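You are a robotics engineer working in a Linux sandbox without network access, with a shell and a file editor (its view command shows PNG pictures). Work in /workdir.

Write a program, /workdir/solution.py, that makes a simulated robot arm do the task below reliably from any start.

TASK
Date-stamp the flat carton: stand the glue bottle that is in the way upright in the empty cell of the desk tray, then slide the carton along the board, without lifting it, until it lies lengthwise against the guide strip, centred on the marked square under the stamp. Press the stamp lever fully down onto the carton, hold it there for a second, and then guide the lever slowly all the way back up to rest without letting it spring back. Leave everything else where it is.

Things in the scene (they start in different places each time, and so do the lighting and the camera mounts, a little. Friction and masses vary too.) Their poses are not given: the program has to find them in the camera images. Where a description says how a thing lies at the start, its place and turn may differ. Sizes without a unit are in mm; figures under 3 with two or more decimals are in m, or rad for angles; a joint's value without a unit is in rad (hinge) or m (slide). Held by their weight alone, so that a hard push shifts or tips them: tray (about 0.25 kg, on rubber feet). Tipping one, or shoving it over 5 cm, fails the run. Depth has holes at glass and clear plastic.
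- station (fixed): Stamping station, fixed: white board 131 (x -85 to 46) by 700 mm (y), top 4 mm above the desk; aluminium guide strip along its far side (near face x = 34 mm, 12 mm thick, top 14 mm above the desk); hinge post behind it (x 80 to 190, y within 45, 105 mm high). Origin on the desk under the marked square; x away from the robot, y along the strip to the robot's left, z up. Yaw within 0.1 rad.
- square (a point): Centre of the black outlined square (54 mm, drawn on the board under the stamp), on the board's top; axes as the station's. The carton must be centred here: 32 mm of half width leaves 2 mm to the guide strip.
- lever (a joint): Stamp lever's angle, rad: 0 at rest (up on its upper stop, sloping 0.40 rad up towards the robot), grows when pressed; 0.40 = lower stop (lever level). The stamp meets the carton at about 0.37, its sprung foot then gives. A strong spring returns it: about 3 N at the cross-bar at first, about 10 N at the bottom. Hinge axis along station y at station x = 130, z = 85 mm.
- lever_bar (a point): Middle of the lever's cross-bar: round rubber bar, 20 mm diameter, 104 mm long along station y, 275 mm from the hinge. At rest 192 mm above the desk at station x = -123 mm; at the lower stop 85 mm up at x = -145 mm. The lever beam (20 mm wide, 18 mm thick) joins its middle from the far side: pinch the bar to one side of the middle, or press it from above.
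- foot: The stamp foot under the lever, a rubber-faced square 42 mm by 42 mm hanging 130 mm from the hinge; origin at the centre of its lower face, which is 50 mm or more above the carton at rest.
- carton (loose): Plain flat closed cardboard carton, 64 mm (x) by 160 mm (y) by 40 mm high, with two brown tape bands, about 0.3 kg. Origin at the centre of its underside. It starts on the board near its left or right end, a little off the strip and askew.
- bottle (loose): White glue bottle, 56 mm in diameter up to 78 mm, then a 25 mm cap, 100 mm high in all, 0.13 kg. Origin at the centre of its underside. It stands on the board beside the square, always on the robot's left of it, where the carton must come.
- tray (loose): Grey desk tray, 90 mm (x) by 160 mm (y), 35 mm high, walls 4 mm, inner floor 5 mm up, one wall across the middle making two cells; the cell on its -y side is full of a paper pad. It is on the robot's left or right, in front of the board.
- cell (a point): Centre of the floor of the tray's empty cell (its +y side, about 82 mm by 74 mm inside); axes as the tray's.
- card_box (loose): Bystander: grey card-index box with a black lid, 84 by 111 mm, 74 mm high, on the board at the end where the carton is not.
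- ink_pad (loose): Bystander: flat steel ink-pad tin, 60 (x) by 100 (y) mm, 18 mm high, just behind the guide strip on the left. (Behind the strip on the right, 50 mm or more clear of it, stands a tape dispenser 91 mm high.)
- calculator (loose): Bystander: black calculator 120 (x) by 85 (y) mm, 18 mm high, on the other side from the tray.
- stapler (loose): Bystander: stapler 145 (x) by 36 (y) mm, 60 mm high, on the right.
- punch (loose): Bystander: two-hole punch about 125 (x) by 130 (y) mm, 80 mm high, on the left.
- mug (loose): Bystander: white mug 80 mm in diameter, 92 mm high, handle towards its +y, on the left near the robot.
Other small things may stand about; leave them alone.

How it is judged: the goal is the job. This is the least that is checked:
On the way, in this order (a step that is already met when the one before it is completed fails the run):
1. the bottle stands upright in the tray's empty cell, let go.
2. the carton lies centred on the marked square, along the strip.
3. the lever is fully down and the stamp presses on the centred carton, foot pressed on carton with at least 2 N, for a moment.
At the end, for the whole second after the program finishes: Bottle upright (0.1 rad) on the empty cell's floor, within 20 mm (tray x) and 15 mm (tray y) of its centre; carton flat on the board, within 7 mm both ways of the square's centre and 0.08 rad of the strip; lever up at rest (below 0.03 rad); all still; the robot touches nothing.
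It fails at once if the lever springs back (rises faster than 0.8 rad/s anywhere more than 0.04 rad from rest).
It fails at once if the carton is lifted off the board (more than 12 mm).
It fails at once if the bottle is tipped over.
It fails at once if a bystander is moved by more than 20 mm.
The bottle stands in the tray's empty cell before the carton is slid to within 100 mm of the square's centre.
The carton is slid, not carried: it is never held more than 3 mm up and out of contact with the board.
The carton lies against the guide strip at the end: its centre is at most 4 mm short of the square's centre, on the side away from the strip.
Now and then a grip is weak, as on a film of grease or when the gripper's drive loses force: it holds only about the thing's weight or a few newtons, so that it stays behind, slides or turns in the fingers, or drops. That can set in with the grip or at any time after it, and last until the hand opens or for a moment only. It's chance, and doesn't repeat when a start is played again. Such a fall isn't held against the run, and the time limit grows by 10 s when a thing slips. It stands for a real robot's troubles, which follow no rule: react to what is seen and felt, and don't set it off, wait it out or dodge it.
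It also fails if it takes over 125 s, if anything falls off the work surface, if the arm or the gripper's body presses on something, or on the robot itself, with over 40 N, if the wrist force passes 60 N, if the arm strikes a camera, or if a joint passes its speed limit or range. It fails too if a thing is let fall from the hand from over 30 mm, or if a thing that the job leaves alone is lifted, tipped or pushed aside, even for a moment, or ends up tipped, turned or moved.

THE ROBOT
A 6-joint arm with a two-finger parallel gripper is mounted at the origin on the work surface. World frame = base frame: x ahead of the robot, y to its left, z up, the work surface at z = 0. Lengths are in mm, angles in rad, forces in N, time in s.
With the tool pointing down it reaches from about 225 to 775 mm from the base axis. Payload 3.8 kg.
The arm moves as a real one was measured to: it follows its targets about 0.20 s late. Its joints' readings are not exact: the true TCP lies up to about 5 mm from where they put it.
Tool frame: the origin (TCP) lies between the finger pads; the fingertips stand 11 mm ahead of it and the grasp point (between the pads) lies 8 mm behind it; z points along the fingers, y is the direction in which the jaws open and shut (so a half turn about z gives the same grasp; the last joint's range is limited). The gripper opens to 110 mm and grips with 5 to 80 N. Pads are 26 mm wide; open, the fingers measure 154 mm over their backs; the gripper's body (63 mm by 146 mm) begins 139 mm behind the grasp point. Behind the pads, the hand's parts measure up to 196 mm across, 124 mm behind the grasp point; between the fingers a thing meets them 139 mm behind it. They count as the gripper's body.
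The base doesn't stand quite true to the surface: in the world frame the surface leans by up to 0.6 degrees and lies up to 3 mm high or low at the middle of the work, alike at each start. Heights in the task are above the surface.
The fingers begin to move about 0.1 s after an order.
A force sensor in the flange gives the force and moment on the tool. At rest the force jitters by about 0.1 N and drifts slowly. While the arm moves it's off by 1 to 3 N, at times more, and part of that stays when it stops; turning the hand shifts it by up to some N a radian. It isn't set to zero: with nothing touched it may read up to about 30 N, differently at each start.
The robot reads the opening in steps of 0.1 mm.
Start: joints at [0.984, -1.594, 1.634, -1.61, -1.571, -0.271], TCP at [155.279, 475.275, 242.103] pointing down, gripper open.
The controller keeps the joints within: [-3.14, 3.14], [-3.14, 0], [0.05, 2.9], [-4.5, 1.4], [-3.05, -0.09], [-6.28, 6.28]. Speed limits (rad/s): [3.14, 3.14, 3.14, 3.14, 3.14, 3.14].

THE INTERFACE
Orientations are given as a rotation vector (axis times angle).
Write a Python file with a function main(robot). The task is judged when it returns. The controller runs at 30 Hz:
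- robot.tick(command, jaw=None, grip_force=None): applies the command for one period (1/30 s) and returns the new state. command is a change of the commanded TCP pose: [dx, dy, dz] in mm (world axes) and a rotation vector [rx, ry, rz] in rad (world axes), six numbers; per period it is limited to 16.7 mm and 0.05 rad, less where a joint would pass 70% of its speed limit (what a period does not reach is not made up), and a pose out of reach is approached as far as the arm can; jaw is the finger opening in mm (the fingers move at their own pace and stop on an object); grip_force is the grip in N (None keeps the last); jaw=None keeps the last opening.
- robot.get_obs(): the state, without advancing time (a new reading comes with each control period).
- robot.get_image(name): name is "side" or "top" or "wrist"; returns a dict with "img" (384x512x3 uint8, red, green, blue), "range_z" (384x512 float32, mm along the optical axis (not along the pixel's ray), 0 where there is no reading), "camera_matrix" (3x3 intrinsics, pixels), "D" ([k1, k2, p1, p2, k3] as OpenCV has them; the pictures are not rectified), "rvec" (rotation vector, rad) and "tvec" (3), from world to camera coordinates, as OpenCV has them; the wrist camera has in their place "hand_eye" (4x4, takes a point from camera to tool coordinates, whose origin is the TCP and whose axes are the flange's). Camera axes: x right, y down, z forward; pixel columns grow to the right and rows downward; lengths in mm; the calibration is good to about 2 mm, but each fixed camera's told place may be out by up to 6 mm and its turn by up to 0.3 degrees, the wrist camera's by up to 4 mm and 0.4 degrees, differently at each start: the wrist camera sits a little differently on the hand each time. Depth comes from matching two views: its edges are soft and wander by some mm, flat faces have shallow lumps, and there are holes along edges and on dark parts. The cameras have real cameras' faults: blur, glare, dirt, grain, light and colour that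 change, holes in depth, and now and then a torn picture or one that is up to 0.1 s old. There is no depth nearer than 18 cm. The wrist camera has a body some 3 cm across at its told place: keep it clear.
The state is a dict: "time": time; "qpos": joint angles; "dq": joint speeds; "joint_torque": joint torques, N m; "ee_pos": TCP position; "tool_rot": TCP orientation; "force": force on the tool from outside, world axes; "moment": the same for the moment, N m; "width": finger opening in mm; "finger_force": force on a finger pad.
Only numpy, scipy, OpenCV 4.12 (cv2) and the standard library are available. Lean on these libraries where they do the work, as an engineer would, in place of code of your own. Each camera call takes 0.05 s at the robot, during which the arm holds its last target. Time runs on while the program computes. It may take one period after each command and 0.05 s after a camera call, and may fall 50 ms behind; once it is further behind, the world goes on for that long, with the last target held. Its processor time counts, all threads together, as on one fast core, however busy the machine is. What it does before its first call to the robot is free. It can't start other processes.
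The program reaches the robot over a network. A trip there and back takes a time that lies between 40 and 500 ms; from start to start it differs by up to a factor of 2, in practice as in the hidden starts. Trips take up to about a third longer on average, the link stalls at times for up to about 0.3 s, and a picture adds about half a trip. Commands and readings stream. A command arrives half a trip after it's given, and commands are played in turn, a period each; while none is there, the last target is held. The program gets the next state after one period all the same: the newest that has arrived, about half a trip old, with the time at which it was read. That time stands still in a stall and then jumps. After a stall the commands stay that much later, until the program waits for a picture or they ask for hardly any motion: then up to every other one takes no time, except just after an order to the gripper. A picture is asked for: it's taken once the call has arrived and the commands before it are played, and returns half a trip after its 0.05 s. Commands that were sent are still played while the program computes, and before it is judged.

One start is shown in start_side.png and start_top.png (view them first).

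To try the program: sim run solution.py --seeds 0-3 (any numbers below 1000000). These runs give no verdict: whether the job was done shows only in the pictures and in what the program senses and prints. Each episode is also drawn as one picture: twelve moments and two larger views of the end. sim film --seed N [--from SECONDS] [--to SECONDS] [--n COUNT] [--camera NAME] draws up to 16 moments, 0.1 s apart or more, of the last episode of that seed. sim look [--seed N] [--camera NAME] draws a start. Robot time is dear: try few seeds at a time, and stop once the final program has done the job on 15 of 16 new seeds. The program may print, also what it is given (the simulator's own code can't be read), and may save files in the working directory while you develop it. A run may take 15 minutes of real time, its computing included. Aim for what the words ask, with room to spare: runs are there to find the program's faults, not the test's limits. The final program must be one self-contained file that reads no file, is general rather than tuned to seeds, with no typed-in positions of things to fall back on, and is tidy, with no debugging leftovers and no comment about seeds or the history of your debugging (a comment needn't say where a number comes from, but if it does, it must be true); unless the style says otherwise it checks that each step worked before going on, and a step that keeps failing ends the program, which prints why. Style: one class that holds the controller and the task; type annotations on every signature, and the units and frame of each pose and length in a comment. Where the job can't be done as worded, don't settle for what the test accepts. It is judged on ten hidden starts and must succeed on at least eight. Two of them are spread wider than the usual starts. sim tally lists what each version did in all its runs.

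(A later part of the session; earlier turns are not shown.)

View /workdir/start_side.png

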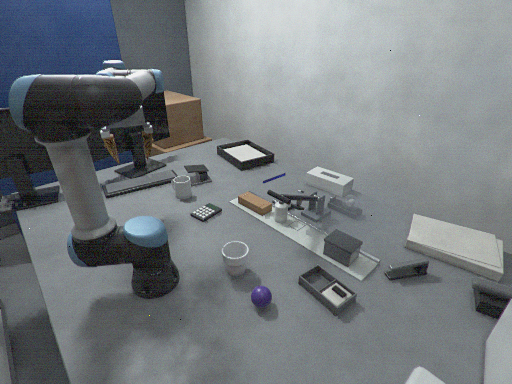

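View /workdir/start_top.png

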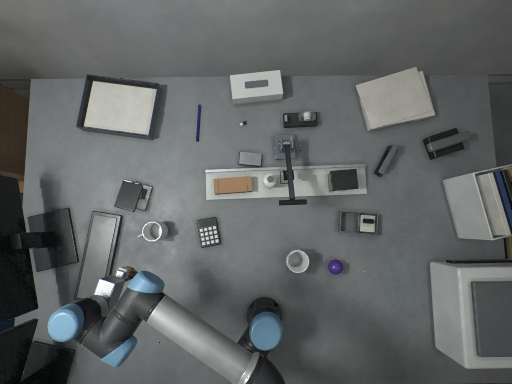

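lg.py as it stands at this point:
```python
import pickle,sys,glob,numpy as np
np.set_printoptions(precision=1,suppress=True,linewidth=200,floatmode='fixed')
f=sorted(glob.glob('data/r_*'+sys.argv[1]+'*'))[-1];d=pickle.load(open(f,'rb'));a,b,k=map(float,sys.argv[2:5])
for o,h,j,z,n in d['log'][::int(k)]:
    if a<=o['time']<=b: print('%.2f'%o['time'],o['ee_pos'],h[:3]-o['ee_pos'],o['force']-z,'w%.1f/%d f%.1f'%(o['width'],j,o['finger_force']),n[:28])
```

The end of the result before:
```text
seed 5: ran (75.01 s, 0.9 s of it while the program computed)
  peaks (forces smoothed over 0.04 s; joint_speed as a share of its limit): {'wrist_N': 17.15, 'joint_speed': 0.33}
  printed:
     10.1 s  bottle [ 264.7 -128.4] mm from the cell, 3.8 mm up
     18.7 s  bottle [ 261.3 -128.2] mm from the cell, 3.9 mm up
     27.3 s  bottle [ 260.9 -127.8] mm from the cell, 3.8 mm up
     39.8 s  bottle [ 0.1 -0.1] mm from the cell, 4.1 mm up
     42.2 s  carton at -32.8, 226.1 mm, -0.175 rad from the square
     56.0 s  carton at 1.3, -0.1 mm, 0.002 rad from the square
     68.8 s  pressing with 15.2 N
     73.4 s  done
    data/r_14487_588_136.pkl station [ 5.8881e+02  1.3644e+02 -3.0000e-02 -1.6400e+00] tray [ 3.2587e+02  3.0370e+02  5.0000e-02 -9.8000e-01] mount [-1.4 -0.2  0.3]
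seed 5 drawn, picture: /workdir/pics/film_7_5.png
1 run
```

```bash
cd /workdir; python3 lg.py 588 12.8 17 3;echo;python3 lg.py 588 21.5 25 3; echo; python3 lg.py 588 30.3 32 3; echo; python3 lg.py 588 45 53 8; echo;  python3 lg.py 588 58 74 6
```

View /workdir/pics/film_7_5.png

```text
12.81 [594.9 228.3 105.2] [-0.0  0.0 -4.7] [0.1 0.1 0.5] w50.0/50 f0.0 settle<move<descend_to<carry
12.91 [594.8 228.3 102.4] [ 0.0  0.0 -1.9] [ 0.4  0.0 -0.4] w50.0/50 f0.0 settle<move<descend_to<carry
12.99 [594.9 228.3 101.3] [ 0.0  0.0 -0.8] [ 0.1 -0.0  0.3] w50.0/50 f0.0 settle<move<descend_to<carry
13.08 [594.9 228.3 100.8] [ 0.0  0.0 -0.3] [0.5 0.0 0.4] w50.0/50 f0.0 hold<tare<descend_to<carry_b
13.21 [594.9 228.3 100.6] [-0.0  0.0 -0.1] [ 0.3 -0.1 -0.0] w50.0/50 f0.0 hold<tare<descend_to<carry_b
13.31 [594.9 228.3 100.5] [-0.0  0.0  0.0] [-0.0 -0.2 -0.1] w50.0/0 f0.0 grasp<carry_bottle<stow_bott
13.40 [594.9 228.3 100.5] [-0.0  0.0 -0.0] [-0.1  0.1 -0.1] w50.0/0 f0.0 grasp<carry_bottle<stow_bott
13.51 [594.9 228.3 100.5] [-0.0  0.0 -0.0] [-0.1 -0.1  0.0] w50.0/0 f0.0 grasp<carry_bottle<stow_bott
13.61 [594.9 228.3 100.5] [-0.0  0.0 -0.0] [ 0.0 -0.1 -0.0] w49.4/0 f0.0 grasp<carry_bottle<stow_bott
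13.68 [594.9 228.4 100.5] [ 0.0 -0.0  0.0] [ 0.0 -0.2  0.1] w30.0/0 f0.0 grasp<carry_bottle<stow_bott
13.81 [595.0 228.3 100.7] [-0.1 -0.0 -0.2] [-0.3 -0.3  1.8] w19.5/0 f19.5 grasp<carry_bottle<stow_bott
13.90 [595.0 228.4 100.7] [-0.1 -0.1 -0.2] [-0.7 -0.0  2.9] w18.1/0 f17.2 grasp<carry_bottle<stow_bott
14.00 [595.0 228.4 100.7] [-0.1 -0.0 -0.2] [-0.7 -0.2  2.7] w18.1/0 f17.1 grasp<carry_bottle<stow_bott
14.11 [595.0 228.3 100.7] [-0.1  0.0 -0.2] [-0.8 -0.1  2.6] w18.1/0 f17.1 grasp<carry_bottle<stow_bott
14.21 [595.0 228.3 100.8] [-0.1  0.0  1.2] [-0.7 -0.1  2.8] w18.1/0 f17.1 follow<<genexpr><carry_bottl
14.31 [595.0 228.3 100.7] [-0.1  0.0  5.7] [-0.6 -0.3  2.7] w18.1/0 f17.1 follow<<genexpr><carry_bottl
14.40 [595.0 228.3 100.7] [-0.1  0.0 11.6] [-0.6 -0.1  2.8] w18.1/0 f17.1 follow<<genexpr><carry_bottl
14.51 [595.0 228.3 100.8] [-0.1 -0.0 17.5] [-0.6 -0.1  2.0] w18.1/0 f17.0 follow<<genexpr><carry_bottl
14.60 [594.9 228.3 101.3] [-0.0 -0.0 22.9] [-0.1  0.1 -0.3] w18.1/0 f16.1 follow<<genexpr><carry_bottl
14.70 [594.8 228.3 103.5] [ 0.1  0.1 26.6] [-0.2 -0.1 -1.0] w17.8/0 f15.0 follow<<genexpr><carry_bottl
14.81 [594.8 228.3 108.2] [ 0.1  0.0 27.8] [-0.9 -0.5 -0.7] w16.3/0 f15.0 follow<<genexpr><carry_bottl
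14.89 [594.9 228.3 112.7] [-0.0 -0.0 26.7] [ 2.2 -0.4  6.2] w10.7/0 f5.2 settle<carry_bottle<stow_bot
15.00 [595.0 228.3 119.0] [-0.1  0.0 20.4] [ 0.0  0.2 -0.5] w1.0/0 f0.0 settle<carry_bottle<stow_bot
15.11 [595.0 228.3 125.2] [-0.1  0.0 14.1] [-0.7  0.3 -1.0] w0.4/0 f0.0 settle<carry_bottle<stow_bot
15.21 [595.0 228.3 131.0] [-0.1  0.0  8.4] [-1.1 -0.0 -0.6] w0.4/0 f0.0 settle<carry_bottle<stow_bot
15.26 [595.0 228.4 133.6] [-0.1 -0.0  5.7] [-0.9  0.4 -0.2] w0.4/0 f0.0 settle<carry_bottle<stow_bot
15.38 [595.0 228.3 137.5] [-0.1 -0.0  1.8] [-0.1  0.1 -0.8] w0.4/0 f0.0 settle<carry_bottle<stow_bot
15.51 [594.9 228.3 138.8] [-0.0 -0.0  0.5] [-0.1  0.1 -1.0] w0.4/0 f0.0 settle<carry_bottle<stow_bot
15.61 [594.9 228.3 139.1] [-0.0  0.1  0.3] [-0.2  0.1 -0.7] w0.4/50 f0.0 release<carry_bottle<stow_bo
15.69 [594.9 228.3 139.3] [-0.0  0.0  0.1] [ 0.0  0.2 -0.5] w0.4/50 f0.0 release<carry_bottle<stow_bo
15.81 [594.9 228.3 139.3] [ 0.0 -0.0  0.1] [-0.3  0.1 -0.5] w0.4/50 f0.0 release<carry_bottle<stow_bo
15.89 [594.9 228.3 139.4] [-0.0  0.0  0.0] [-0.3 -0.0 -0.8] w0.4/50 f0.0 release<carry_bottle<stow_bo
16.01 [594.9 228.3 139.4] [-0.0  0.0  0.0] [ 0.0  0.1 -0.9] w17.5/50 f0.0 release<carry_bottle<stow_bo
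16.10 [594.9 228.3 139.3] [-0.0  0.0  0.0] [-0.2  0.0 -0.5] w44.0/50 f0.0 release<carry_bottle<stow_bo
16.18 [594.9 228.3 139.3] [0.0 0.0 1.7] [-0.3  0.2 -0.6] w49.0/50 f0.0 follow<rise<release<carry_bo
16.31 [594.9 228.3 139.3] [ 0.0  0.0 10.4] [-0.1  0.0 -0.7] w49.9/50 f0.0 follow<rise<release<carry_bo
16.40 [594.9 228.3 139.4] [-0.0  0.0 26.4] [-0.2  0.1 -0.8] w50.0/50 f0.0 follow<rise<release<carry_bo
16.48 [594.9 228.4 139.4] [-0.0 -0.0 50.0] [-0.0  0.1 -0.6] w50.0/50 f0.0 follow<rise<release<carry_bo
16.61 [594.8 228.3 140.1] [ 0.1  0.0 78.3] [ 0.1  0.1 -1.4] w50.0/50 f0.0 follow<rise<release<carry_bo
16.71 [594.7 228.3 144.4] [ 0.1  0.1 97.5] [ 0.1  0.4 -1.4] w50.0/50 f0.0 follow<rise<release<carry_bo
16.81 [594.8 228.3 154.5] [  0.1   0.0 103.5] [-1.8 -0.4 -0.6] w50.0/50 f0.0 follow<rise<release<carry_bo
16.91 [595.0 228.3 171.6] [-0.2  0.0 95.1] [ 0.1 -0.1 -2.0] w50.0/50 f0.0 follow<rise<release<carry_bo
17.00 [595.4 228.4 192.7] [-0.5 -0.4 75.6] [0.6 0.8 0.7] w50.0/110 f0.0 follow<move<look<locate_bott

21.52 [591.4 228.3 101.8] [ 0.0  0.1 -1.3] [ 0.6 -0.4 -0.2] w50.0/50 f0.0 settle<move<descend_to<carry
21.62 [591.4 228.3 101.0] [ 0.0  0.0 -0.5] [ 0.5 -0.3  0.2] w50.0/50 f0.0 settle<move<descend_to<carry
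21.73 [591.5 228.3 100.7] [-0.0  0.1 -0.2] [ 0.3 -0.4  0.1] w50.0/50 f0.0 hold<tare<descend_to<carry_b
21.82 [591.5 228.3 100.6] [ 0.0 -0.0 -0.0] [0.4 0.1 0.2] w50.0/0 f0.0 grasp<carry_bottle<stow_bott
21.92 [591.5 228.3 100.5] [-0.0  0.0 -0.0] [ 0.0 -0.0  0.0] w50.0/0 f0.0 grasp<carry_bottle<stow_bott
22.02 [591.5 228.3 100.5] [0.0 0.0 0.0] [-0.0  0.1 -0.0] w50.0/0 f0.0 grasp<carry_bottle<stow_bott
22.12 [591.5 228.3 100.5] [-0.0  0.0  0.0] [-0.1 -0.1  0.1] w50.0/0 f0.0 grasp<carry_bottle<stow_bott
22.21 [591.5 228.3 100.5] [-0.0  0.0  0.0] [ 0.1  0.0 -0.1] w30.0/0 f0.0 grasp<carry_bottle<stow_bott
22.32 [591.5 228.3 100.6] [-0.0 -0.0 -0.1] [-0.7  0.1  1.7] w18.2/0 f16.4 grasp<carry_bottle<stow_bott
22.40 [591.5 228.3 100.6] [-0.0 -0.0 -0.1] [-0.7  0.0  1.6] w18.2/0 f16.4 grasp<carry_bottle<stow_bott
22.51 [591.6 228.4 100.8] [-0.1 -0.0 -0.1] [-0.8 -0.3  2.7] w20.1/0 f5.5 follow<<genexpr><carry_bottl
22.62 [591.5 228.4 100.7] [-0.1 -0.0  2.3] [-0.9  0.0  2.7] w20.3/0 f5.3 follow<<genexpr><carry_bottl
22.73 [591.6 228.3 100.7] [-0.1 -0.0  7.3] [-0.8 -0.0  2.9] w20.3/0 f5.2 follow<<genexpr><carry_bottl
22.82 [591.6 228.3 100.7] [-0.1 -0.0 12.9] [-0.9  0.0  2.6] w20.3/0 f5.2 follow<<genexpr><carry_bottl
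22.92 [591.5 228.4 100.8] [-0.1 -0.0 18.4] [-0.8  0.2  2.4] w20.3/0 f5.1 follow<<genexpr><carry_bottl
23.02 [591.4 228.3 101.9] [ 0.0 -0.0 20.5] [-0.0  0.1 -0.4] w20.0/0 f4.8 follow<<genexpr><carry_bottl
23.12 [591.4 228.3 105.0] [-0.3 -0.0 18.1] [-0.4 -0.0 -1.0] w19.4/0 f5.2 follow<<genexpr><carry_bottl
23.23 [591.5 228.3 109.6] [-4.9 -0.8 13.4] [-0.4  0.0 -0.2] w18.2/0 f5.2 follow<<genexpr><carry_bottl
23.32 [591.6 228.3 114.7] [-14.2  -2.3  10.2] [-1.0 -0.2  1.6] w8.7/0 f1.1 follow<<genexpr><carry_bottl
23.42 [591.6 228.3 118.7] [-14.2  -2.3   6.2] [-0.1 -0.1 -0.2] w1.3/0 f0.0 settle<carry_bottle<stow_bot
23.52 [591.3 228.3 121.4] [-13.9  -2.2   3.5] [-0.2  0.2 -0.3] w0.4/0 f0.0 settle<carry_bottle<stow_bot
23.62 [588.8 227.8 122.3] [-11.4  -1.8   2.7] [-0.3 -0.1 -0.9] w0.4/0 f0.0 settle<carry_bottle<stow_bot
23.73 [583.5 226.9 123.3] [-6.1 -0.9  1.7] [-1.1 -0.4 -0.8] w0.4/0 f0.0 settle<carry_bottle<stow_bot
23.81 [580.4 226.5 124.2] [-3.0 -0.5  0.8] [-0.2 -0.7 -1.0] w0.4/0 f0.0 settle<carry_bottle<stow_bot
23.93 [578.4 226.2 124.8] [-1.0 -0.2  0.2] [ 0.0 -0.2 -0.6] w0.4/0 f0.0 settle<carry_bottle<stow_bot
24.02 [577.8 226.1 124.9] [-0.4 -0.1  0.1] [-0.1 -0.6 -0.5] w0.4/0 f0.0 settle<carry_bottle<stow_bot
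24.11 [577.6 226.0 124.9] [-0.2 -0.0  0.0] [ 0.1 -0.3 -0.7] w0.4/50 f0.0 release<carry_bottle<stow_bo
24.21 [577.5 226.0 125.0] [-0.1  0.0 -0.0] [ 0.0 -0.4 -0.4] w0.4/50 f0.0 release<carry_bottle<stow_bo
24.32 [577.4 226.0 125.0] [-0.0 -0.0 -0.0] [ 0.1 -0.3 -0.5] w0.4/50 f0.0 release<carry_bottle<stow_bo
24.41 [577.4 226.0 125.0] [-0.0  0.0 -0.0] [ 0.0 -0.5 -0.5] w0.4/50 f0.0 release<carry_bottle<stow_bo
24.52 [577.4 226.0 124.9] [-0.0  0.0  0.0] [-0.0 -0.3 -0.3] w29.6/50 f0.0 release<carry_bottle<stow_bo
24.62 [577.4 226.0 124.9] [0.0 0.0 0.1] [ 0.0 -0.5 -0.5] w47.5/50 f0.0 release<carry_bottle<stow_bo
24.73 [577.4 226.0 124.9] [-0.0  0.0  3.6] [-0.1 -0.7 -0.6] w49.7/50 f0.0 follow<rise<release<carry_bo
24.82 [577.4 226.0 124.9] [ 0.0  0.0 14.4] [ 0.1 -0.4 -0.5] w50.0/50 f0.0 follow<rise<release<carry_bo
24.93 [577.4 226.0 124.9] [-0.1  0.0 32.3] [ 0.1 -0.2 -0.7] w50.0/50 f0.0 follow<rise<release<carry_bo

30.33 [591.1 228.6 100.5] [ 0.0  0.0 -0.1] [0.1 0.2 0.1] w50.0/0 f0.0 grasp<carry_bottle<stow_bott
30.45 [591.1 228.7 100.4] [0.0 0.0 0.0] [0.1 0.3 0.2] w50.0/0 f0.0 grasp<carry_bottle<stow_bott
30.53 [591.1 228.7 100.4] [-0.0  0.0 -0.0] [ 0.2  0.1 -0.0] w50.0/0 f0.0 grasp<carry_bottle<stow_bott
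30.66 [591.1 228.7 100.4] [-0.0  0.0  0.0] [0.3 0.2 0.2] w50.0/0 f0.0 grasp<carry_bottle<stow_bott
30.76 [591.1 228.6 100.5] [-0.0  0.1 -0.0] [0.1 0.1 0.1] w45.1/0 f0.0 grasp<carry_bottle<stow_bott
30.83 [591.1 228.7 100.4] [-0.0  0.0 -0.0] [-0.6  0.1  2.6] w20.9/0 f4.7 grasp<carry_bottle<stow_bott
30.96 [591.2 228.7 100.6] [-0.1  0.0 -0.1] [-0.3  0.0  1.5] w18.2/0 f16.5 grasp<carry_bottle<stow_bott
31.05 [591.1 228.7 100.6] [-0.0  0.0 -0.1] [-0.3 -0.1  1.3] w18.2/0 f16.5 grasp<carry_bottle<stow_bott
31.16 [591.1 228.7 100.6] [-0.1  0.0  0.5] [-0.6  0.2  1.5] w18.2/0 f16.5 follow<<genexpr><carry_bottl
31.26 [591.1 228.7 100.6] [-0.0 -0.0  3.8] [-0.4 -0.0  1.6] w18.2/0 f16.5 follow<<genexpr><carry_bottl
31.36 [591.1 228.7 100.6] [-0.0  0.0  9.3] [-0.3  0.1  1.2] w18.2/0 f16.5 follow<<genexpr><carry_bottl
31.44 [591.1 228.7 100.6] [-0.0  0.0 14.9] [-0.1 -0.1  1.5] w18.2/0 f16.5 follow<<genexpr><carry_bottl
31.56 [591.0 228.7 100.7] [ 0.1  0.0 19.8] [-0.2 -0.1 -1.7] w18.2/0 f16.3 follow<<genexpr><carry_bottl
31.64 [591.0 228.6 101.8] [ 0.1  0.1 21.1] [ 0.1 -0.4 -2.1] w18.2/0 f16.3 follow<<genexpr><carry_bottl
31.73 [590.9 228.6 104.7] [-1.1 -0.2 18.3] [ 0.3  0.0 -2.2] w18.2/0 f16.3 follow<<genexpr><carry_bottl
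31.86 [591.0 228.7 110.6] [-7.5 -1.6 12.3] [ 0.1 -0.2 -1.8] w18.2/0 f16.3 follow<<genexpr><carry_bottl
31.96 [591.0 228.6 115.7] [-16.9  -2.8  13.0] [ 0.7 -0.0 -2.1] w18.2/0 f16.3 follow<<genexpr><carry_bottl

45.12 [574.6 424.1  54.1] [ -0.0  -0.0 -18.9] [0.7 0.4 0.8] w82.0/82 f0.0 settle<move<descend_to<slide
45.38 [574.6 424.0  39.9] [-0.0  0.0 -4.6] [ 1.1 -0.1  0.6] w82.0/82 f0.0 settle<move<descend_to<slide
45.65 [574.6 424.1  35.6] [-0.0 -0.0 -0.4] [0.8 0.1 0.2] w82.0/82 f0.0 hold<tare<descend_to<slide_c
45.92 [574.6 424.1  35.3] [-0.0 -0.0 -0.0] [-0.2  0.1  0.0] w82.0/0 f0.0 grasp<slide_carton<place_car
46.18 [574.6 424.1  35.2] [-0.0  0.0 -0.0] [-0.0  0.1  0.2] w77.3/0 f0.0 grasp<slide_carton<place_car
46.46 [574.6 424.1  35.2] [-0.0  0.0  0.0] [0.0 0.1 0.2] w62.3/0 f20.0 grasp<slide_carton<place_car
46.72 [574.6 424.1  35.2] [  0.9 -12.4  -0.5] [-0.1  0.1  0.2] w62.3/0 f20.0 drag<slide_carton<place_cart
46.99 [574.8 422.6  35.1] [  2.1 -31.8  -0.5] [-0.5  1.8  2.0] w62.3/0 f20.0 drag<slide_carton<place_cart
47.25 [575.9 408.1  35.0] [  2.5 -38.2  -0.5] [-0.9  2.8  1.3] w62.3/0 f20.0 drag<slide_carton<place_cart
47.52 [577.3 387.2  34.9] [  2.4 -38.1  -0.5] [-0.7  2.4  2.5] w62.3/0 f20.0 drag<slide_carton<place_cart
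47.78 [578.8 367.0  34.8] [  2.4 -38.8  -0.5] [0.3 2.1 2.1] w62.3/0 f20.0 drag<slide_carton<place_cart
48.06 [580.2 345.5  34.6] [  2.4 -38.1  -0.4] [0.5 2.4 2.3] w62.3/0 f20.0 drag<slide_carton<place_cart
48.32 [581.6 325.2  34.6] [  2.4 -38.7  -0.5] [-0.8  1.7  3.1] w62.3/0 f20.0 drag<slide_carton<place_cart
48.59 [583.1 303.8  34.5] [  2.4 -38.1  -0.5] [-0.8  1.9  3.0] w62.3/0 f20.0 drag<slide_carton<place_cart
48.86 [584.5 282.9  34.4] [  2.3 -38.1  -0.4] [-0.7  1.5  2.8] w62.3/0 f20.0 drag<slide_carton<place_cart
49.12 [586.0 262.0  34.3] [  2.3 -38.1  -0.5] [0.2 2.4 2.8] w62.3/0 f20.0 drag<slide_carton<place_cart
49.39 [587.4 241.2  34.2] [  2.3 -37.7  -0.5] [-0.5  1.3  2.7] w62.3/0 f20.0 drag<slide_carton<place_cart
49.65 [588.7 221.0  34.1] [  1.3 -22.5  -0.4] [-1.0  2.7  2.5] w62.3/0 f20.0 settle<slide_carton<place_ca
49.92 [589.9 203.1  34.0] [ 0.1 -4.7 -0.3] [-0.5  1.5  3.2] w62.3/0 f20.0 settle<slide_carton<place_ca
50.18 [590.2 199.0  34.1] [-0.2 -0.6 -0.3] [-0.9  1.7  2.9] w62.3/0 f20.0 hold<tare<slide_carton<place
50.46 [590.2 198.7  34.0] [ 0.0 -0.3 -0.3] [ 0.1 -0.1  0.0] w62.3/0 f20.0 follow<slide_carton<place_ca
50.73 [590.2 198.7  34.1] [ 0.5 -0.3 -0.3] [-0.2 -0.0  0.3] w62.3/0 f20.0 follow<slide_carton<place_ca
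50.98 [590.4 198.7  34.1] [ 0.9 -0.3 -0.3] [-1.4 -0.7  1.1] w62.3/0 f20.0 follow<slide_carton<place_ca
51.26 [591.0 198.5  34.0] [ 0.9 -0.1 -0.3] [-1.6 -1.3  0.8] w62.3/0 f20.0 follow<slide_carton<place_ca
51.52 [591.5 198.4  34.0] [ 0.9 -0.1 -0.3] [-1.6 -1.5  0.8] w62.3/0 f20.0 follow<slide_carton<place_ca
51.78 [591.9 198.4  34.0] [ 1.0 -0.1 -0.3] [-2.8 -1.4  1.6] w62.3/0 f20.0 follow<slide_carton<place_ca
52.05 [592.2 198.4  34.0] [ 1.1 -0.1 -0.2] [-6.4 -2.0  4.1] w62.3/0 f20.0 hold<slide_carton<place_cart
52.33 [592.4 198.4  34.0] [ 0.9 -0.1 -0.2] [-10.3  -2.5   6.5] w62.3/82 f20.0 release<slide_carton<place_c
52.59 [592.4 198.5  33.9] [ 0.9 -0.1 -0.2] [-12.4  -2.9   8.1] w62.3/82 f20.0 release<slide_carton<place_c
52.86 [593.3 198.3  33.8] [-0.0  0.0  1.6] [ 0.1 -1.9 -3.2] w81.3/82 f0.0 follow<rise<release<slide_ca

58.16 [485.7 131.0 268.4] [-15.6   8.7  -4.1] [-0.3 -3.4  0.4] w59.9/60 f0.0 follow<move<stamp<run
58.38 [474.0 137.5 268.5] [ -4.0   2.2 -23.6] [-0.5 -3.5 -0.6] w59.9/60 f0.0 follow<move<stamp<run
58.58 [470.7 139.4 266.5] [ -0.7   0.3 -41.0] [-0.6 -3.8  0.2] w59.9/60 f0.0 follow<move<stamp<run
58.77 [470.3 139.6 253.3] [ -0.2   0.0 -31.8] [-1.6 -4.3  0.5] w59.9/60 f0.0 settle<move<stamp<run
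58.97 [470.2 139.7 234.6] [ -0.1  -0.0 -13.1] [-0.1 -4.9  0.2] w59.9/60 f0.0 settle<move<stamp<run
59.13 [470.0 139.7 224.8] [ 0.0  0.0 -3.3] [-0.4 -4.1  0.0] w59.9/60 f0.0 settle<move<stamp<run
59.38 [470.0 139.6 221.8] [ 0.0  0.0 -0.3] [-0.4 -4.1  0.0] w59.9/60 f0.0 hold<tare<stamp<run
59.56 [470.1 139.6 221.5] [-0.6  0.1 -1.2] [-0.1 -0.0  0.0] w59.9/60 f0.0 follow<stamp<run<main
59.77 [470.1 139.7 221.5] [-4.1  0.1 -9.2] [-0.3  0.2  0.1] w59.9/60 f0.0 follow<stamp<run<main
59.97 [469.9 139.7 221.0] [ -7.6   0.2 -17.9] [-0.1  0.3  0.5] w59.9/60 f0.0 follow<stamp<run<main
60.17 [467.5 139.8 215.7] [ -8.6   0.2 -21.8] [ 0.6  0.1 -0.2] w59.9/60 f0.0 follow<stamp<run<main
60.37 [464.3 139.8 207.8] [ -8.5   0.3 -23.3] [ 0.3 -0.2  2.6] w59.9/60 f1.2 follow<stamp<run<main
60.58 [460.7 139.9 198.4] [ -7.5   0.2 -23.3] [-0.1  0.6  2.6] w59.9/60 f1.4 follow<stamp<run<main
60.77 [457.4 140.0 189.1] [ -6.7   0.2 -23.6] [0.2 0.2 3.4] w59.9/60 f1.6 follow<stamp<run<main
60.98 [454.6 140.2 179.7] [ -5.8   0.1 -23.9] [-1.1  0.3  3.8] w59.9/60 f1.9 follow<stamp<run<main
61.17 [452.0 140.2 170.1] [ -5.0   0.1 -24.0] [-1.0  1.1  4.7] w59.9/60 f2.1 follow<stamp<run<main
61.36 [449.9 140.3 161.3] [ -4.2   0.0 -24.9] [-2.0  0.5  4.8] w59.9/60 f2.3 follow<stamp<run<main
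61.58 [447.9 140.4 150.8] [ -3.1  -0.0 -24.3] [-1.8  0.6  5.1] w59.9/60 f2.5 follow<stamp<run<main
61.77 [446.4 140.5 141.1] [ -2.1  -0.1 -22.4] [-3.5  0.6  5.3] w59.9/60 f2.6 follow<stamp<run<main
61.95 [445.3 140.5 132.4] [ -1.1  -0.1 -14.6] [-3.4  1.0  5.2] w59.9/60 f2.7 follow<stamp<run<main
62.16 [444.3 140.5 122.9] [-0.2 -0.2 -5.8] [-4.5  1.3  5.0] w59.9/60 f2.8 follow<stamp<run<main
62.38 [444.0 140.6 118.8] [ 0.1 -0.2 -2.5] [-4.1  1.5  5.9] w59.9/60 f2.9 follow<stamp<run<main
62.58 [444.0 140.6 117.7] [ 0.1 -0.2 -2.2] [-4.6  1.5  6.0] w59.9/60 f2.9 follow<stamp<run<main
62.77 [444.0 140.6 116.8] [ 0.1 -0.2 -2.1] [-4.2  1.3  6.0] w59.9/60 f2.9 follow<stamp<run<main
62.98 [443.9 140.6 116.0] [ 0.1 -0.2 -2.1] [-4.3  1.3  6.0] w59.9/60 f2.9 follow<stamp<run<main
63.16 [443.9 140.6 115.3] [ 0.1 -0.2 -2.2] [-4.3  1.0  6.1] w59.9/60 f2.9 follow<stamp<run<main
63.35 [443.8 140.6 114.5] [ 0.1 -0.2 -2.2] [-4.6  1.4  6.0] w59.9/60 f2.9 follow<stamp<run<main
63.58 [443.8 140.6 113.6] [ 0.1 -0.2 -2.1] [-4.6  1.1  6.2] w59.9/60 f2.9 follow<stamp<run<main
63.77 [443.8 140.6 112.8] [ 0.1 -0.2 -2.2] [-4.7  1.2  6.3] w59.9/60 f3.1 follow<stamp<run<main
63.97 [443.8 140.5 112.0] [ 0.1 -0.1 -2.2] [-5.0  1.4  6.9] w59.9/60 f3.4 follow<stamp<run<main
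64.17 [443.8 140.6 111.2] [ 0.2 -0.2 -2.1] [-5.5  1.3  7.0] w59.9/60 f3.5 follow<stamp<run<main
64.37 [443.7 140.6 110.4] [ 0.2 -0.2 -2.1] [-5.3  1.4  7.3] w59.9/60 f3.6 follow<stamp<run<main
64.57 [443.7 140.6 109.7] [ 0.2 -0.2 -2.2] [-5.8  1.5  7.7] w59.9/60 f3.7 follow<stamp<run<main
64.77 [443.7 140.6 108.9] [ 0.2 -0.2 -2.2] [-5.6  1.8  7.8] w59.9/60 f3.8 follow<stamp<run<main
64.97 [443.7 140.6 108.0] [ 0.2 -0.2 -2.2] [-5.6  1.8  8.0] w59.9/60 f3.9 follow<stamp<run<main
65.17 [443.7 140.6 107.3] [ 0.2 -0.2 -2.2] [-5.4  1.8  8.4] w59.9/60 f4.0 follow<stamp<run<main
65.38 [443.6 140.6 106.5] [ 0.2 -0.2 -2.2] [-5.3  1.8  8.5] w59.9/60 f4.0 follow<stamp<run<main
65.58 [443.6 140.6 105.7] [ 0.2 -0.2 -2.2] [-5.7  1.6  8.5] w59.9/60 f4.1 follow<stamp<run<main
65.76 [443.6 140.6 104.9] [ 0.2 -0.3 -2.3] [-5.7  1.6  8.6] w59.9/60 f4.2 follow<stamp<run<main
65.97 [443.7 140.6 104.1] [ 0.2 -0.2 -2.2] [-6.0  1.8  9.0] w59.9/60 f4.3 follow<stamp<run<main
66.16 [443.7 140.6 103.4] [ 0.2 -0.2 -2.3] [-6.1  1.6  9.2] w59.9/60 f4.4 follow<stamp<run<main
66.37 [443.7 140.6 102.6] [ 0.2 -0.2 -2.3] [-5.9  1.5  9.2] w59.9/60 f4.6 follow<stamp<run<main
66.57 [443.7 140.6 101.7] [ 0.3 -0.3 -2.3] [-6.5  1.7  9.7] w59.9/60 f4.8 follow<stamp<run<main
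66.78 [443.7 140.6 101.0] [ 0.2 -0.2 -2.1] [-7.1  1.5 11.3] w59.9/60 f5.8 follow<stamp<run<main
66.97 [443.8 140.6 100.4] [ 0.1 -0.3 -1.5] [-7.1  1.7 13.3] w59.9/60 f6.6 hold<stamp<run<main
67.17 [443.9 140.6  99.7] [ 0.0 -0.2 -0.9] [-7.8  1.5 15.0] w59.9/60 f7.4 hold<stamp<run<main
67.36 [443.9 140.7  99.5] [ 0.0 -0.3 -0.7] [-7.7  1.6 15.1] w59.9/60 f7.6 hold<stamp<run<main
67.58 [443.9 140.7  99.5] [-0.0 -0.3 -0.6] [-7.8  1.6 15.4] w59.9/60 f7.7 hold<stamp<run<main
67.78 [443.9 140.7  99.5] [-0.0 -0.3 -0.6] [-7.7  1.4 15.3] w59.9/60 f7.7 hold<stamp<run<main
67.96 [444.0 140.7  99.5] [-0.0 -0.3 -0.6] [-7.7  1.5 15.2] w59.9/60 f7.7 hold<stamp<run<main
68.17 [444.0 140.6  99.5] [-0.0 -0.3 -0.6] [-7.9  1.5 15.4] w59.9/60 f7.7 hold<stamp<run<main
68.38 [444.0 140.6  99.5] [-0.0 -0.2 -0.6] [-7.8  1.5 15.3] w59.9/60 f7.7 hold<stamp<run<main
68.58 [443.9 140.6  99.5] [-0.0 -0.3 -0.6] [-7.8  1.6 15.3] w59.9/60 f7.7 hold<stamp<run<main
68.77 [444.0 140.7  99.5] [-0.1 -0.3 -0.6] [-7.8  1.5 15.2] w59.9/60 f7.7 hold<stamp<run<main
68.97 [443.9 140.6  99.5] [ 0.0 -0.2  2.4] [-7.8  1.6 15.3] w59.9/60 f7.7 follow<stamp<run<main
69.17 [443.9 140.7  99.5] [ 0.1 -0.3 10.3] [-7.6  1.6 15.2] w59.9/60 f7.7 follow<stamp<run<main
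69.38 [443.7 140.7 101.1] [ 0.5 -0.3 16.6] [-6.8  1.2  9.3] w59.9/60 f5.0 follow<stamp<run<main
69.58 [443.7 140.6 107.1] [ 1.0 -0.2 18.5] [-5.2  1.2  5.6] w59.9/60 f3.6 follow<stamp<run<main
69.77 [443.9 140.6 114.3] [ 1.5 -0.2 19.3] [-4.7  1.4  5.2] w59.9/60 f2.9 follow<stamp<run<main
69.97 [444.4 140.5 122.5] [ 2.0 -0.2 19.0] [-4.0  0.7  4.6] w59.9/60 f2.8 follow<stamp<run<main
70.15 [444.9 140.5 129.5] [ 2.6 -0.2 19.9] [-3.8  1.6  5.3] w59.9/60 f2.7 follow<stamp<run<main
70.38 [446.0 140.4 138.3] [ 3.0 -0.2 18.8] [-2.6  1.6  4.9] w59.9/60 f2.6 follow<stamp<run<main
70.57 [447.1 140.4 145.9] [ 3.6 -0.2 19.0] [-2.7  0.6  4.1] w59.9/60 f2.4 follow<stamp<run<main
70.78 [448.5 140.4 154.1] [ 4.0 -0.2 18.6] [-2.1  0.7  3.5] w59.9/60 f2.3 follow<stamp<run<main
70.97 [450.0 140.3 161.9] [ 4.5 -0.2 18.4] [-1.9  0.9  4.2] w59.9/60 f2.1 follow<stamp<run<main
71.17 [451.8 140.2 169.3] [ 5.1 -0.2 18.6] [-1.4  0.9  2.9] w59.9/60 f2.0 follow<stamp<run<main
71.38 [453.9 140.2 177.4] [ 5.5 -0.2 18.1] [-1.1  0.5  2.9] w59.9/60 f1.8 follow<stamp<run<main
71.57 [456.0 140.1 184.6] [ 6.1 -0.2 18.2] [-0.0  0.1  2.3] w59.9/60 f1.6 follow<stamp<run<main
71.77 [458.4 140.0 192.2] [ 6.6 -0.2 18.1] [ 0.4 -0.3  2.5] w59.9/60 f1.5 follow<stamp<run<main
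71.97 [461.1 139.9 199.8] [ 7.1 -0.2 17.7] [0.5 0.6 1.7] w59.9/60 f1.3 follow<stamp<run<main
72.17 [463.8 139.8 206.8] [ 6.2 -0.2 14.7] [0.8 0.0 1.7] w59.9/60 f1.1 follow<stamp<run<main
72.36 [466.6 139.7 213.7] [ 3.4 -0.1 19.5] [ 0.2 -0.1 -0.0] w59.9/60 f0.0 follow<rise<stamp<run
72.56 [469.2 139.7 219.5] [ 0.9 -0.0 40.8] [-0.1 -0.2 -0.6] w59.9/60 f0.0 follow<rise<stamp<run
72.77 [469.8 139.7 226.7] [ 0.2  0.0 41.6] [-0.1 -0.8 -1.5] w59.9/60 f0.0 settle<stamp<run<main
72.97 [470.3 139.7 249.0] [-0.2 -0.0 19.4] [-0.4 -0.7 -0.8] w59.9/60 f0.0 settle<stamp<run<main
73.17 [470.3 139.7 264.4] [-0.2 -0.0  3.9] [-0.1 -0.2 -0.2] w59.9/60 f0.0 settle<stamp<run<main
73.37 [470.1 139.6 267.8] [-0.1  0.0  0.6] [ 0.3  0.1 -0.6] w59.9/60 f0.0 settle<stamp<run<main
```

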